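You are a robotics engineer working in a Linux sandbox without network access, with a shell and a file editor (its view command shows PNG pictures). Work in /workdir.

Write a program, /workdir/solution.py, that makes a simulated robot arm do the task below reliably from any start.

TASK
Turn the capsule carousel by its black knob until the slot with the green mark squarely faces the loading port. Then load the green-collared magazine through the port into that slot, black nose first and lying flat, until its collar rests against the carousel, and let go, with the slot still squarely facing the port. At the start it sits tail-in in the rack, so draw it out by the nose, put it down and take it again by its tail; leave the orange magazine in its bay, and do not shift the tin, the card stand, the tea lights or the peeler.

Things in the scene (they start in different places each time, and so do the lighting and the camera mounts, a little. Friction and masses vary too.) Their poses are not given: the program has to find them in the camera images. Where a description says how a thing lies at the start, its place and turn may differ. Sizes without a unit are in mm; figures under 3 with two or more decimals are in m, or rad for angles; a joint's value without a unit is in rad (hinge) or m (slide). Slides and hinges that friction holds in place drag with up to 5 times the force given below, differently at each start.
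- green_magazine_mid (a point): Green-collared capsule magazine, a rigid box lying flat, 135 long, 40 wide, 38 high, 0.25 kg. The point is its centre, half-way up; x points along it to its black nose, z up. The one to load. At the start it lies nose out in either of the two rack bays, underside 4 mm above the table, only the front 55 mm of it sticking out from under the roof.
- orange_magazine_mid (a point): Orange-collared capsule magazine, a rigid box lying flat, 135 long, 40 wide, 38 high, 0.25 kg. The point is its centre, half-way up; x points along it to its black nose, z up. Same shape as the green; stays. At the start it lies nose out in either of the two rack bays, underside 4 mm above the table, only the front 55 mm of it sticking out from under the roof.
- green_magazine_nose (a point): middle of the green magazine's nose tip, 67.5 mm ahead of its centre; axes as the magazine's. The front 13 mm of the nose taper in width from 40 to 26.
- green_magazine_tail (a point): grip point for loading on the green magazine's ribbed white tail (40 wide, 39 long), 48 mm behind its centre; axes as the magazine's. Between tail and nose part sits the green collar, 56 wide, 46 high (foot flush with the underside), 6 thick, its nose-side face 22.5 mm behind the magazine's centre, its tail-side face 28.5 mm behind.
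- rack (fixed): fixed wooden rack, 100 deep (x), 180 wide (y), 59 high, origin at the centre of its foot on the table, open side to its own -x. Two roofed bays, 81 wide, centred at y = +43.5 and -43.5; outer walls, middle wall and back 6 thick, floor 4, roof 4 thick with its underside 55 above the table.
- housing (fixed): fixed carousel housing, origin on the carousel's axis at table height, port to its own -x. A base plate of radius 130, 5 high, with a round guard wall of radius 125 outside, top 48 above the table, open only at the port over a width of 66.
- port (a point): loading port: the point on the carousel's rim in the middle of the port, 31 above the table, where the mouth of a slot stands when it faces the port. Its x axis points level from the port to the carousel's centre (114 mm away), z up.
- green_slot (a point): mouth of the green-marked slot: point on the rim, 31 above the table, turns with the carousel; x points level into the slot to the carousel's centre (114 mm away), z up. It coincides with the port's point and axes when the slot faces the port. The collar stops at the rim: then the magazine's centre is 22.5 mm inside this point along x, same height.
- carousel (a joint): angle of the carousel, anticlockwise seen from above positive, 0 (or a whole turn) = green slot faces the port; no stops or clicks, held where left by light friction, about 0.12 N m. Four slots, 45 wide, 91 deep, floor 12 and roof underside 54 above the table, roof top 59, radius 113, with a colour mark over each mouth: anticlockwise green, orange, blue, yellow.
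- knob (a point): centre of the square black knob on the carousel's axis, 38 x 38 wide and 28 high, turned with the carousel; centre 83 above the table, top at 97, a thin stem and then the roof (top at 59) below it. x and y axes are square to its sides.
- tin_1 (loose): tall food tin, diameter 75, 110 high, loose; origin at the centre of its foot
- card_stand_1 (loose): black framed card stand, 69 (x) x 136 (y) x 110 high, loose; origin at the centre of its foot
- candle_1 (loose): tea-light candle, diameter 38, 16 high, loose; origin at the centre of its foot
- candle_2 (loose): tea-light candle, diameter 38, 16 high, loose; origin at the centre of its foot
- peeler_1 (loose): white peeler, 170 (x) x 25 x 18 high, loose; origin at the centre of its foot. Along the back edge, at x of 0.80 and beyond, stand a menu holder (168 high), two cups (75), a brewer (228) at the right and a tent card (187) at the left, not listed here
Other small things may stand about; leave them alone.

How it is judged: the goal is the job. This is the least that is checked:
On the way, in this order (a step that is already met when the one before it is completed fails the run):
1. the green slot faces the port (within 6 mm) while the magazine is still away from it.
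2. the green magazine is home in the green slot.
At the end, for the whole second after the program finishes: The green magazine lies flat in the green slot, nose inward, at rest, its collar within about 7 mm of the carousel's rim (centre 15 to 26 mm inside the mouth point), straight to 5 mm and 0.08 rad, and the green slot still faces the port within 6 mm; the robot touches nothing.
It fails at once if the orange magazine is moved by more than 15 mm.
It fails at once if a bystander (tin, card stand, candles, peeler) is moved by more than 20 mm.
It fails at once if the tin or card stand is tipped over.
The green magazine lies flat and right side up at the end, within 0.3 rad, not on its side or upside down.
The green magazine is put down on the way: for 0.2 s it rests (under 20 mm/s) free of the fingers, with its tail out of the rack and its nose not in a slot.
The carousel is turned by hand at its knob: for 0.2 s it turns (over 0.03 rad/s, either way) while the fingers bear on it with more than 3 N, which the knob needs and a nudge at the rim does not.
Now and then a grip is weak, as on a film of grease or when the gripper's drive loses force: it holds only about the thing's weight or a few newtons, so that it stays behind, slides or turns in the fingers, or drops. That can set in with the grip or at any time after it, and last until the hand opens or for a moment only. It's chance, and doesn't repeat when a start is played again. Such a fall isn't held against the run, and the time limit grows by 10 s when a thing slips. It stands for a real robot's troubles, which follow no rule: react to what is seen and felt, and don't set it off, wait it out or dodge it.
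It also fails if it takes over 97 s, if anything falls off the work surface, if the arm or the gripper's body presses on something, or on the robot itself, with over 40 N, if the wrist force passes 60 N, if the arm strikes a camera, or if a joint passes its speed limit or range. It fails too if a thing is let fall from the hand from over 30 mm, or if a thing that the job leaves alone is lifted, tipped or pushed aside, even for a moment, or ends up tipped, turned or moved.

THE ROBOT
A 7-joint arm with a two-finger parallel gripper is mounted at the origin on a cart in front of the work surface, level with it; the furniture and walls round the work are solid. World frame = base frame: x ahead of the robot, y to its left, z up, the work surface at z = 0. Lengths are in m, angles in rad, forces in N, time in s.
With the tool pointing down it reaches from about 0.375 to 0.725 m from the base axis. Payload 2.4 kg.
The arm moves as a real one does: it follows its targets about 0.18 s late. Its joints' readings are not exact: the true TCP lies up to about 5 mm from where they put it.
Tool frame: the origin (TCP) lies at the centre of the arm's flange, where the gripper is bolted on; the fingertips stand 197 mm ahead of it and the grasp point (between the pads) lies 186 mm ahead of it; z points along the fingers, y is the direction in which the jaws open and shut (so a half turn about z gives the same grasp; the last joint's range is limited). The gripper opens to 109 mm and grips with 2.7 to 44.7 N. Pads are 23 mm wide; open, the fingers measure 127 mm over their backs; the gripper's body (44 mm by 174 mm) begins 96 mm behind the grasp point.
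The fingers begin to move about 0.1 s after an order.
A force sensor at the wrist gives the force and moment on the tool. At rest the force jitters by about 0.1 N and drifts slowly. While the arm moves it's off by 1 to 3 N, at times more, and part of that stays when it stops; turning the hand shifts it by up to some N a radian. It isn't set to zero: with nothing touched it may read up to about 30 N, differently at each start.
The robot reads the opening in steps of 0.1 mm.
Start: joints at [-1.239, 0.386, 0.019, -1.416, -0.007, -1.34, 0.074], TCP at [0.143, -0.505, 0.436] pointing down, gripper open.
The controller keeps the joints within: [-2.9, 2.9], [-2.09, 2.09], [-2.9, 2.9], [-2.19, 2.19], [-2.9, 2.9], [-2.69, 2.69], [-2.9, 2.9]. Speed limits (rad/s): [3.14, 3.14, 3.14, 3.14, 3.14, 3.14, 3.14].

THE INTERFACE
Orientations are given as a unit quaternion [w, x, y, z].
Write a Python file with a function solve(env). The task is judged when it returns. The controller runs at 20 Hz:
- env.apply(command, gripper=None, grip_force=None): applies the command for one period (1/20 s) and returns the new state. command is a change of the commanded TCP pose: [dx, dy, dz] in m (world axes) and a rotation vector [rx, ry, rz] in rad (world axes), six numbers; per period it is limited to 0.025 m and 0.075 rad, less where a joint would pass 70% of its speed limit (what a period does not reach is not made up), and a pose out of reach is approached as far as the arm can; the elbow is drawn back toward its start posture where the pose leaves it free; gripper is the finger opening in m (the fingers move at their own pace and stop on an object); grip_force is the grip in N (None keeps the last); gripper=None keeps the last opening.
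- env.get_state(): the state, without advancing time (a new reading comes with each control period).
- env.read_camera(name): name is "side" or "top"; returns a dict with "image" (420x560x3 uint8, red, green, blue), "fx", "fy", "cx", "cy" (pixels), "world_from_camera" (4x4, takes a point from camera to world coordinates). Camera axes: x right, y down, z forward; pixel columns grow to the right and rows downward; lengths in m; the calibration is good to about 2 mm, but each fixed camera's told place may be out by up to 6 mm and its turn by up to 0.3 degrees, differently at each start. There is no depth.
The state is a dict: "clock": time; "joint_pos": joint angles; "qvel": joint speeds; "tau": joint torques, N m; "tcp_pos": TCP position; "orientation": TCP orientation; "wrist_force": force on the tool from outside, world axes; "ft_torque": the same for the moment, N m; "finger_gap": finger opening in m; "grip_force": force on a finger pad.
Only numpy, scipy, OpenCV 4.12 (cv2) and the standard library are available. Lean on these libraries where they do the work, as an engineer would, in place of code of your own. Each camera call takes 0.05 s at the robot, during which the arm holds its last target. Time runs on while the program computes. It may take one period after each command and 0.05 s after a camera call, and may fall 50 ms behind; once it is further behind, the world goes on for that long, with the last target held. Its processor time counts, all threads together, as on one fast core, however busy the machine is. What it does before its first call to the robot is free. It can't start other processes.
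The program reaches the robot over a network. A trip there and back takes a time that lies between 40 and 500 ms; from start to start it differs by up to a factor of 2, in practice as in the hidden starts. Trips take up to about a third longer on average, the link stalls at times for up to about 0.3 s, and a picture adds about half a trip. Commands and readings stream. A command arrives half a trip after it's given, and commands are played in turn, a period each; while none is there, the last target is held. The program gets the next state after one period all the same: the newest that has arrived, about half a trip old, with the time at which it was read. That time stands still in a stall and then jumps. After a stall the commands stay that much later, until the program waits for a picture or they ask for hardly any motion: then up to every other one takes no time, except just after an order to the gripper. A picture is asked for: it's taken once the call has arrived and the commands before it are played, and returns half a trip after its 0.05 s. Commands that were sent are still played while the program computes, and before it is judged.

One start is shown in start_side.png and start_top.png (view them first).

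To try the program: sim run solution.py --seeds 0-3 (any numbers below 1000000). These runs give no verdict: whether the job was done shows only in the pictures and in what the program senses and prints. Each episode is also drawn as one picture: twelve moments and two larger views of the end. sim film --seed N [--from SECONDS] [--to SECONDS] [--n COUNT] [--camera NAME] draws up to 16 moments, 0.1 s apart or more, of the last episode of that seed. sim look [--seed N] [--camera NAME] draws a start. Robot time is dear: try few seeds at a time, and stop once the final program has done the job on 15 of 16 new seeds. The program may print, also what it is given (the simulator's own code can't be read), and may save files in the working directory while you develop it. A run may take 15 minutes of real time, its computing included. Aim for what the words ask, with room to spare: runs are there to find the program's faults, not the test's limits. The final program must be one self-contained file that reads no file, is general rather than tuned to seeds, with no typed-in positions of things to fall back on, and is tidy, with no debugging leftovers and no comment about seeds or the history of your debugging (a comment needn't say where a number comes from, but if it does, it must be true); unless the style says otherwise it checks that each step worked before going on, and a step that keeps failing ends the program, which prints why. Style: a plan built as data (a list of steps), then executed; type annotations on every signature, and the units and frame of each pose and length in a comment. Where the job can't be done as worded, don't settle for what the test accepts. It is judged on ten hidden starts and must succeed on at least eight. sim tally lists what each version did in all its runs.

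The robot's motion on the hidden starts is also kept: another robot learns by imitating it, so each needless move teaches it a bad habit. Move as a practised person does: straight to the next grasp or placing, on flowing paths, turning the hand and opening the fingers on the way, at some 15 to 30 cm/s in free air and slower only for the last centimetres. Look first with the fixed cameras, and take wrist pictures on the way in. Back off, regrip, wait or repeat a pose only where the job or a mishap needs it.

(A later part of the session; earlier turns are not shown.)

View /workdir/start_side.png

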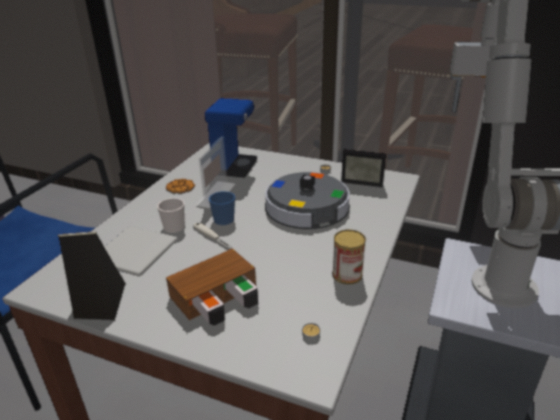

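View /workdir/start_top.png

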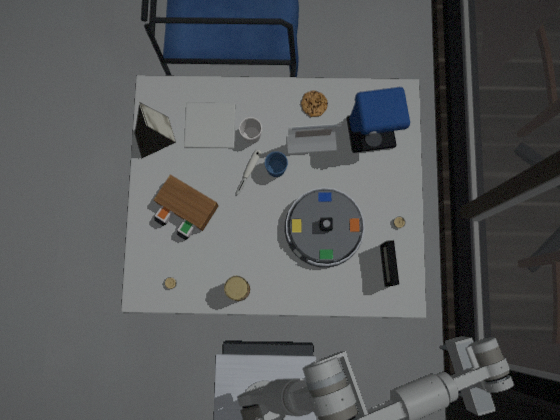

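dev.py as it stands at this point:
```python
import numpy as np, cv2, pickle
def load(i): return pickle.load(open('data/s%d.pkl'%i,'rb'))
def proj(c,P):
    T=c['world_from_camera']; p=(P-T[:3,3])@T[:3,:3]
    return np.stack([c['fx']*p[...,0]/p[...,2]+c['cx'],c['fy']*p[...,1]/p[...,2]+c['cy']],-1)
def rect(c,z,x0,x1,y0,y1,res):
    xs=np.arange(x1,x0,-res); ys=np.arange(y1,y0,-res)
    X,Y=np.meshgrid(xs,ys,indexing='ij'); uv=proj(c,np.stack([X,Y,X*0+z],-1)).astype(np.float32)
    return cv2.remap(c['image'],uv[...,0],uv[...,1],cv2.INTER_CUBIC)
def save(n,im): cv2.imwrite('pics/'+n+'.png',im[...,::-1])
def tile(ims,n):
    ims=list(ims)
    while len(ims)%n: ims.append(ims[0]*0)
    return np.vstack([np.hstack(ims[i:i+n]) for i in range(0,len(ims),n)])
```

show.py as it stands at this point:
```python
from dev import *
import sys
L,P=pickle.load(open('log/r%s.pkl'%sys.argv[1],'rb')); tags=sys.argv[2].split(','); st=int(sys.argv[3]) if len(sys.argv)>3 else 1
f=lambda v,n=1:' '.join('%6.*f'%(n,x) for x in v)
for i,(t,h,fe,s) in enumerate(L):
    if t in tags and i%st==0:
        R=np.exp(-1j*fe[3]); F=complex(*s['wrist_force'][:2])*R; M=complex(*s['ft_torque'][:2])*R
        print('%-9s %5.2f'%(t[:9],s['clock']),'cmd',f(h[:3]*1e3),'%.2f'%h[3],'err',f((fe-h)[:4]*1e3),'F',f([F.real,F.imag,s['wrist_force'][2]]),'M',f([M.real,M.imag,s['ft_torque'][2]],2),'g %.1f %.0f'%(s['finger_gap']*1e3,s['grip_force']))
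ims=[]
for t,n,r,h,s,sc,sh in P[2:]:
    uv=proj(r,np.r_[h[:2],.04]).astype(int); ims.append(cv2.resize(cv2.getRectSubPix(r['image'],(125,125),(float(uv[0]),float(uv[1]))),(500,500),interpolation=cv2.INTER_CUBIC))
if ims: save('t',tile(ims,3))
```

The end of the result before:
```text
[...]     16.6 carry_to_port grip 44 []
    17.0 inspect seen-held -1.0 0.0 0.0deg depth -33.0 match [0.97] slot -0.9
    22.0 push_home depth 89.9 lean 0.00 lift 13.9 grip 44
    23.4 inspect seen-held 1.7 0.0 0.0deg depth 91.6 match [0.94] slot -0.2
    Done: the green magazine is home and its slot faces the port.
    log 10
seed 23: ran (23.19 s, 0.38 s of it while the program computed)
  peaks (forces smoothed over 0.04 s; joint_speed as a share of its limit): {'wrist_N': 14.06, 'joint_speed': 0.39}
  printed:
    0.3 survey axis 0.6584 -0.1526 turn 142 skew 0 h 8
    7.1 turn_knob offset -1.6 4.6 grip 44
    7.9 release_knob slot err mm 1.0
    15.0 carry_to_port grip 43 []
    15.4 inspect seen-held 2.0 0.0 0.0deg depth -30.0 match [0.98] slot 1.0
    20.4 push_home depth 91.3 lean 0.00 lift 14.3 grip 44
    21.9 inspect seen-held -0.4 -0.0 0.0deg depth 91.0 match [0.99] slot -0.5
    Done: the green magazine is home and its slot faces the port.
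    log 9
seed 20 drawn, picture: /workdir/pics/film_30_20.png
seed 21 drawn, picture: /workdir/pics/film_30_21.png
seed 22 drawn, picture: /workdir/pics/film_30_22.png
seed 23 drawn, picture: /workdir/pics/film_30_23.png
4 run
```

View /workdir/pics/film_30_20.png

```bash
cd /workdir; cat > prof.py <<'E'
from dev import *
import sys
ims=[]
for k in sys.argv[1:]:
    L,P=pickle.load(open('log/r%s.pkl'%k,'rb'))
    t=np.array([l[3]['clock'] for l in L]);h=np.array([l[2] for l in L]);t,i=np.unique(t,return_index=True);h=h[i]
    v=np.linalg.norm(np.gradient(h[:,:3],t,axis=0),axis=1);w=abs(np.gradient(h[:,3],t));g=np.array([L[j][3]['finger_gap'] for j in i]);gf=np.array([L[j][3]['grip_force'] for j in i])
    im=np.full((300,1800,3),255,np.uint8);sx=1800/max(28,t[-1])
    for y in(.1,.2,.3): cv2.line(im,(0,int(290-y*800)),(1800,int(290-y*800)),(220,220,220))
    for y,c in((v,(255,0,0)),(w*.1,(0,0,255)),(h[:,2],(0,160,0)),(g,(0,0,0)),(gf*.007,(255,160,0))): cv2.polylines(im,[np.c_[t*sx,290-y*800].astype(np.int32)],False,c,1,cv2.LINE_AA)
    last=''
    for n,l in enumerate(L):
        if l[0]!=last: last=l[0];x=int(l[3]['clock']*sx);cv2.line(im,(x,0),(x,300),(180,180,180));cv2.putText(im,'%s %.1f'%(last,l[3]['clock']),(x,12+12*(n%3)),0,.4,(0,0,0))
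    ims.append(im)
save('t',np.vstack(ims))
E
python3 prof.py 8 9 10 11; python3 show.py 10 grip_knob,turn_knob | head -24 | cut -c1-15,46-; python3 prof.py 8 9 10 11
```

View /workdir/pics/t.png

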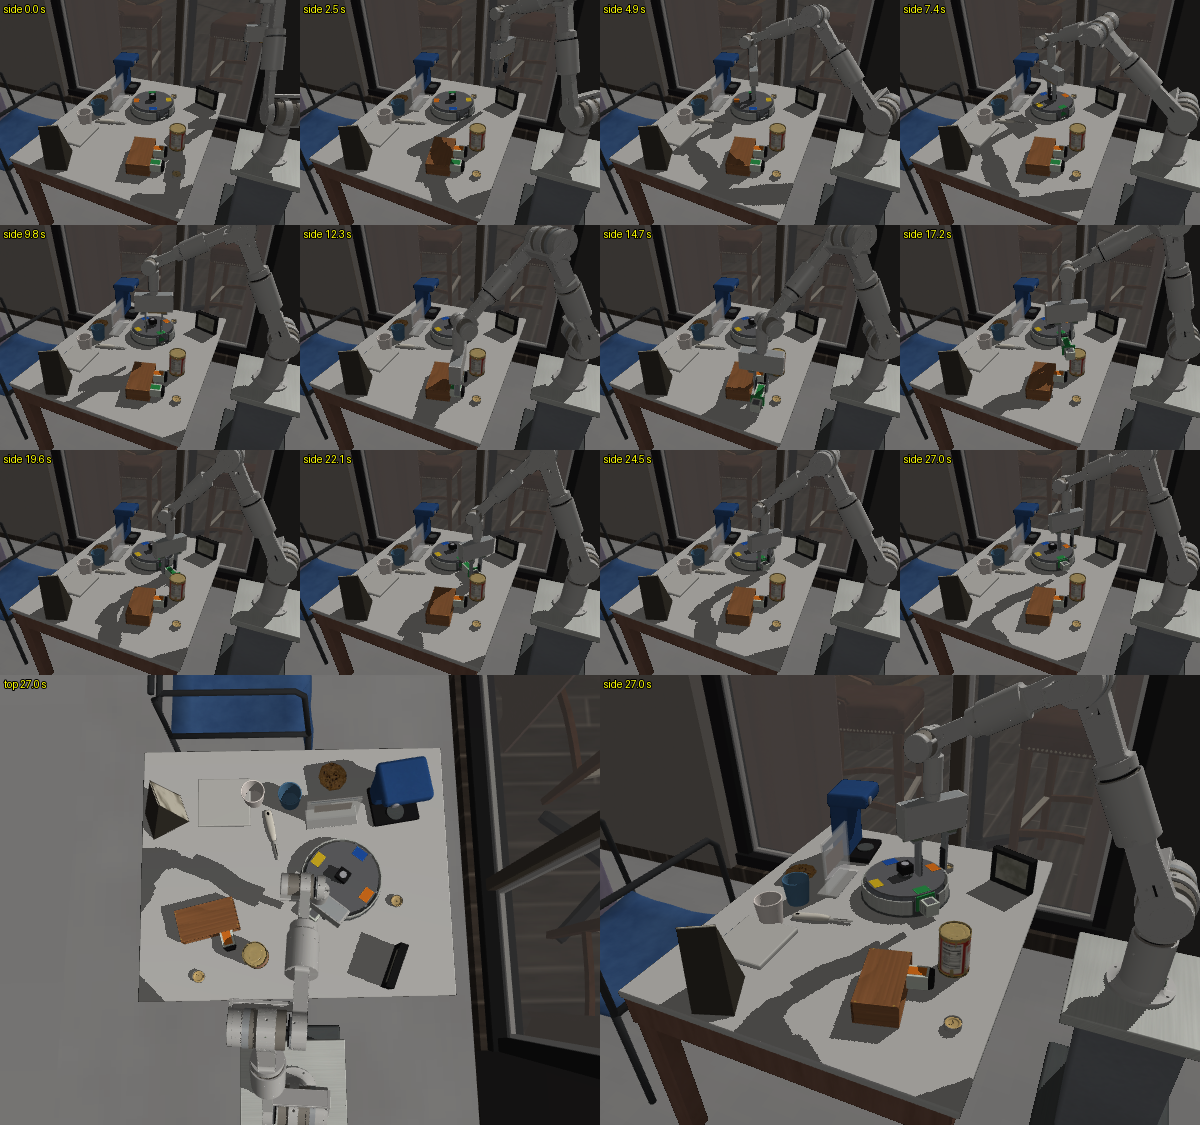

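```text
grip_knob  4.03 err   -0.5   -1.0   15.8    0.2 F   -8.7   -8.6  -21.9 M  -0.76   0.73   0.04 g 80.0 0
grip_knob  4.08 err   -0.6   -1.0   11.5    0.4 F   -9.1   -8.7  -21.6 M  -0.76   0.74   0.04 g 80.0 0
grip_knob  4.13 err   -0.7   -0.9    8.0    0.4 F   -9.7   -8.4  -21.9 M  -0.75   0.74   0.06 g 80.0 0
grip_knob  4.18 err   -0.9   -0.9    5.4    0.4 F   -9.5   -8.2  -21.9 M  -0.75   0.74   0.05 g 80.0 0
grip_knob  4.23 err   -1.0   -0.8    3.8    0.4 F   -9.6   -8.3  -21.9 M  -0.76   0.73   0.05 g 77.6 0
grip_knob  4.28 err   -1.1   -0.8    2.8    0.5 F   -9.4   -8.3  -21.8 M  -0.77   0.72   0.04 g 72.0 0
grip_knob  4.33 err   -1.1   -0.7    2.1    0.6 F   -9.0   -8.4  -21.7 M  -0.76   0.73   0.04 g 65.2 0
grip_knob  4.38 err   -1.3   -0.5    1.6    0.7 F   -9.2   -8.5  -21.8 M  -0.76   0.73   0.03 g 58.1 0
grip_knob  4.43 err   -1.6   -0.3    1.1    1.0 F   -9.5   -8.3  -22.1 M  -0.76   0.73   0.05 g 50.9 0
grip_knob  4.48 err   -1.9   -0.2    0.7    1.2 F   -9.2   -8.1  -22.2 M  -0.76   0.73   0.04 g 43.5 0
grip_knob  4.53 err   -2.2   -0.0    0.5    1.3 F  -10.4   -5.8  -23.2 M  -0.22   1.01   0.05 g 38.0 8
grip_knob  4.58 err   -2.9    0.6    0.5   -1.1 F  -10.2   -6.2  -21.3 M  -0.22   0.86   0.05 g 38.0 8
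grip_knob  4.63 err   -2.9    0.6    0.5   -1.2 F  -10.4   -5.8  -21.1 M  -0.12   0.95   0.05 g 38.0 8
grip_knob  4.68 err   -2.9    0.6    0.5   -1.1 F  -11.1   -5.0  -21.0 M   0.01   1.02   0.05 g 38.0 8
turn_knob  4.69 err   -2.9    0.6    0.5   -1.2 F  -11.1   -4.8  -21.0 M   0.03   1.03   0.05 g 38.0 8
turn_knob  4.69 err   -2.1    0.4    0.5   -0.1 F  -11.1   -4.8  -21.0 M   0.03   1.03   0.05 g 38.0 8
turn_knob  4.69 err   -1.4    0.3    0.5    4.5 F  -11.1   -4.8  -21.0 M   0.03   1.03   0.05 g 38.0 8
turn_knob  4.69 err   -1.0    0.2    0.5   15.1 F  -11.1   -4.8  -21.0 M   0.03   1.03   0.05 g 38.0 8
turn_knob  4.69 err   -0.7    0.1    0.5   32.8 F  -11.1   -4.8  -21.0 M   0.03   1.03   0.05 g 38.0 8
turn_knob  4.98 err   -0.5    0.1    0.5   57.8 F  -11.9   -3.2  -20.8 M   0.35   1.21   0.02 g 37.9 44
turn_knob  5.03 err   -0.3    0.0    0.5   89.9 F  -12.1   -3.3  -20.7 M   0.34   1.22   0.03 g 37.9 44
turn_knob  5.08 err   -0.2    0.0    0.5  129.2 F  -12.0   -3.4  -20.8 M   0.34   1.21   0.04 g 37.9 44
turn_knob  5.13 err   -0.1   -0.0    0.5  175.6 F  -11.9   -3.2  -20.0 M   0.39   1.23   0.06 g 37.9 44
turn_knob  5.17 err   -0.1   -0.0    0.4  229.1 F  -12.1   -3.3  -19.2 M   0.43   1.26   0.05 g 37.9 44
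Exception ignored on flushing sys.stdout:
BrokenPipeError: [Errno 32] Broken pipe
```

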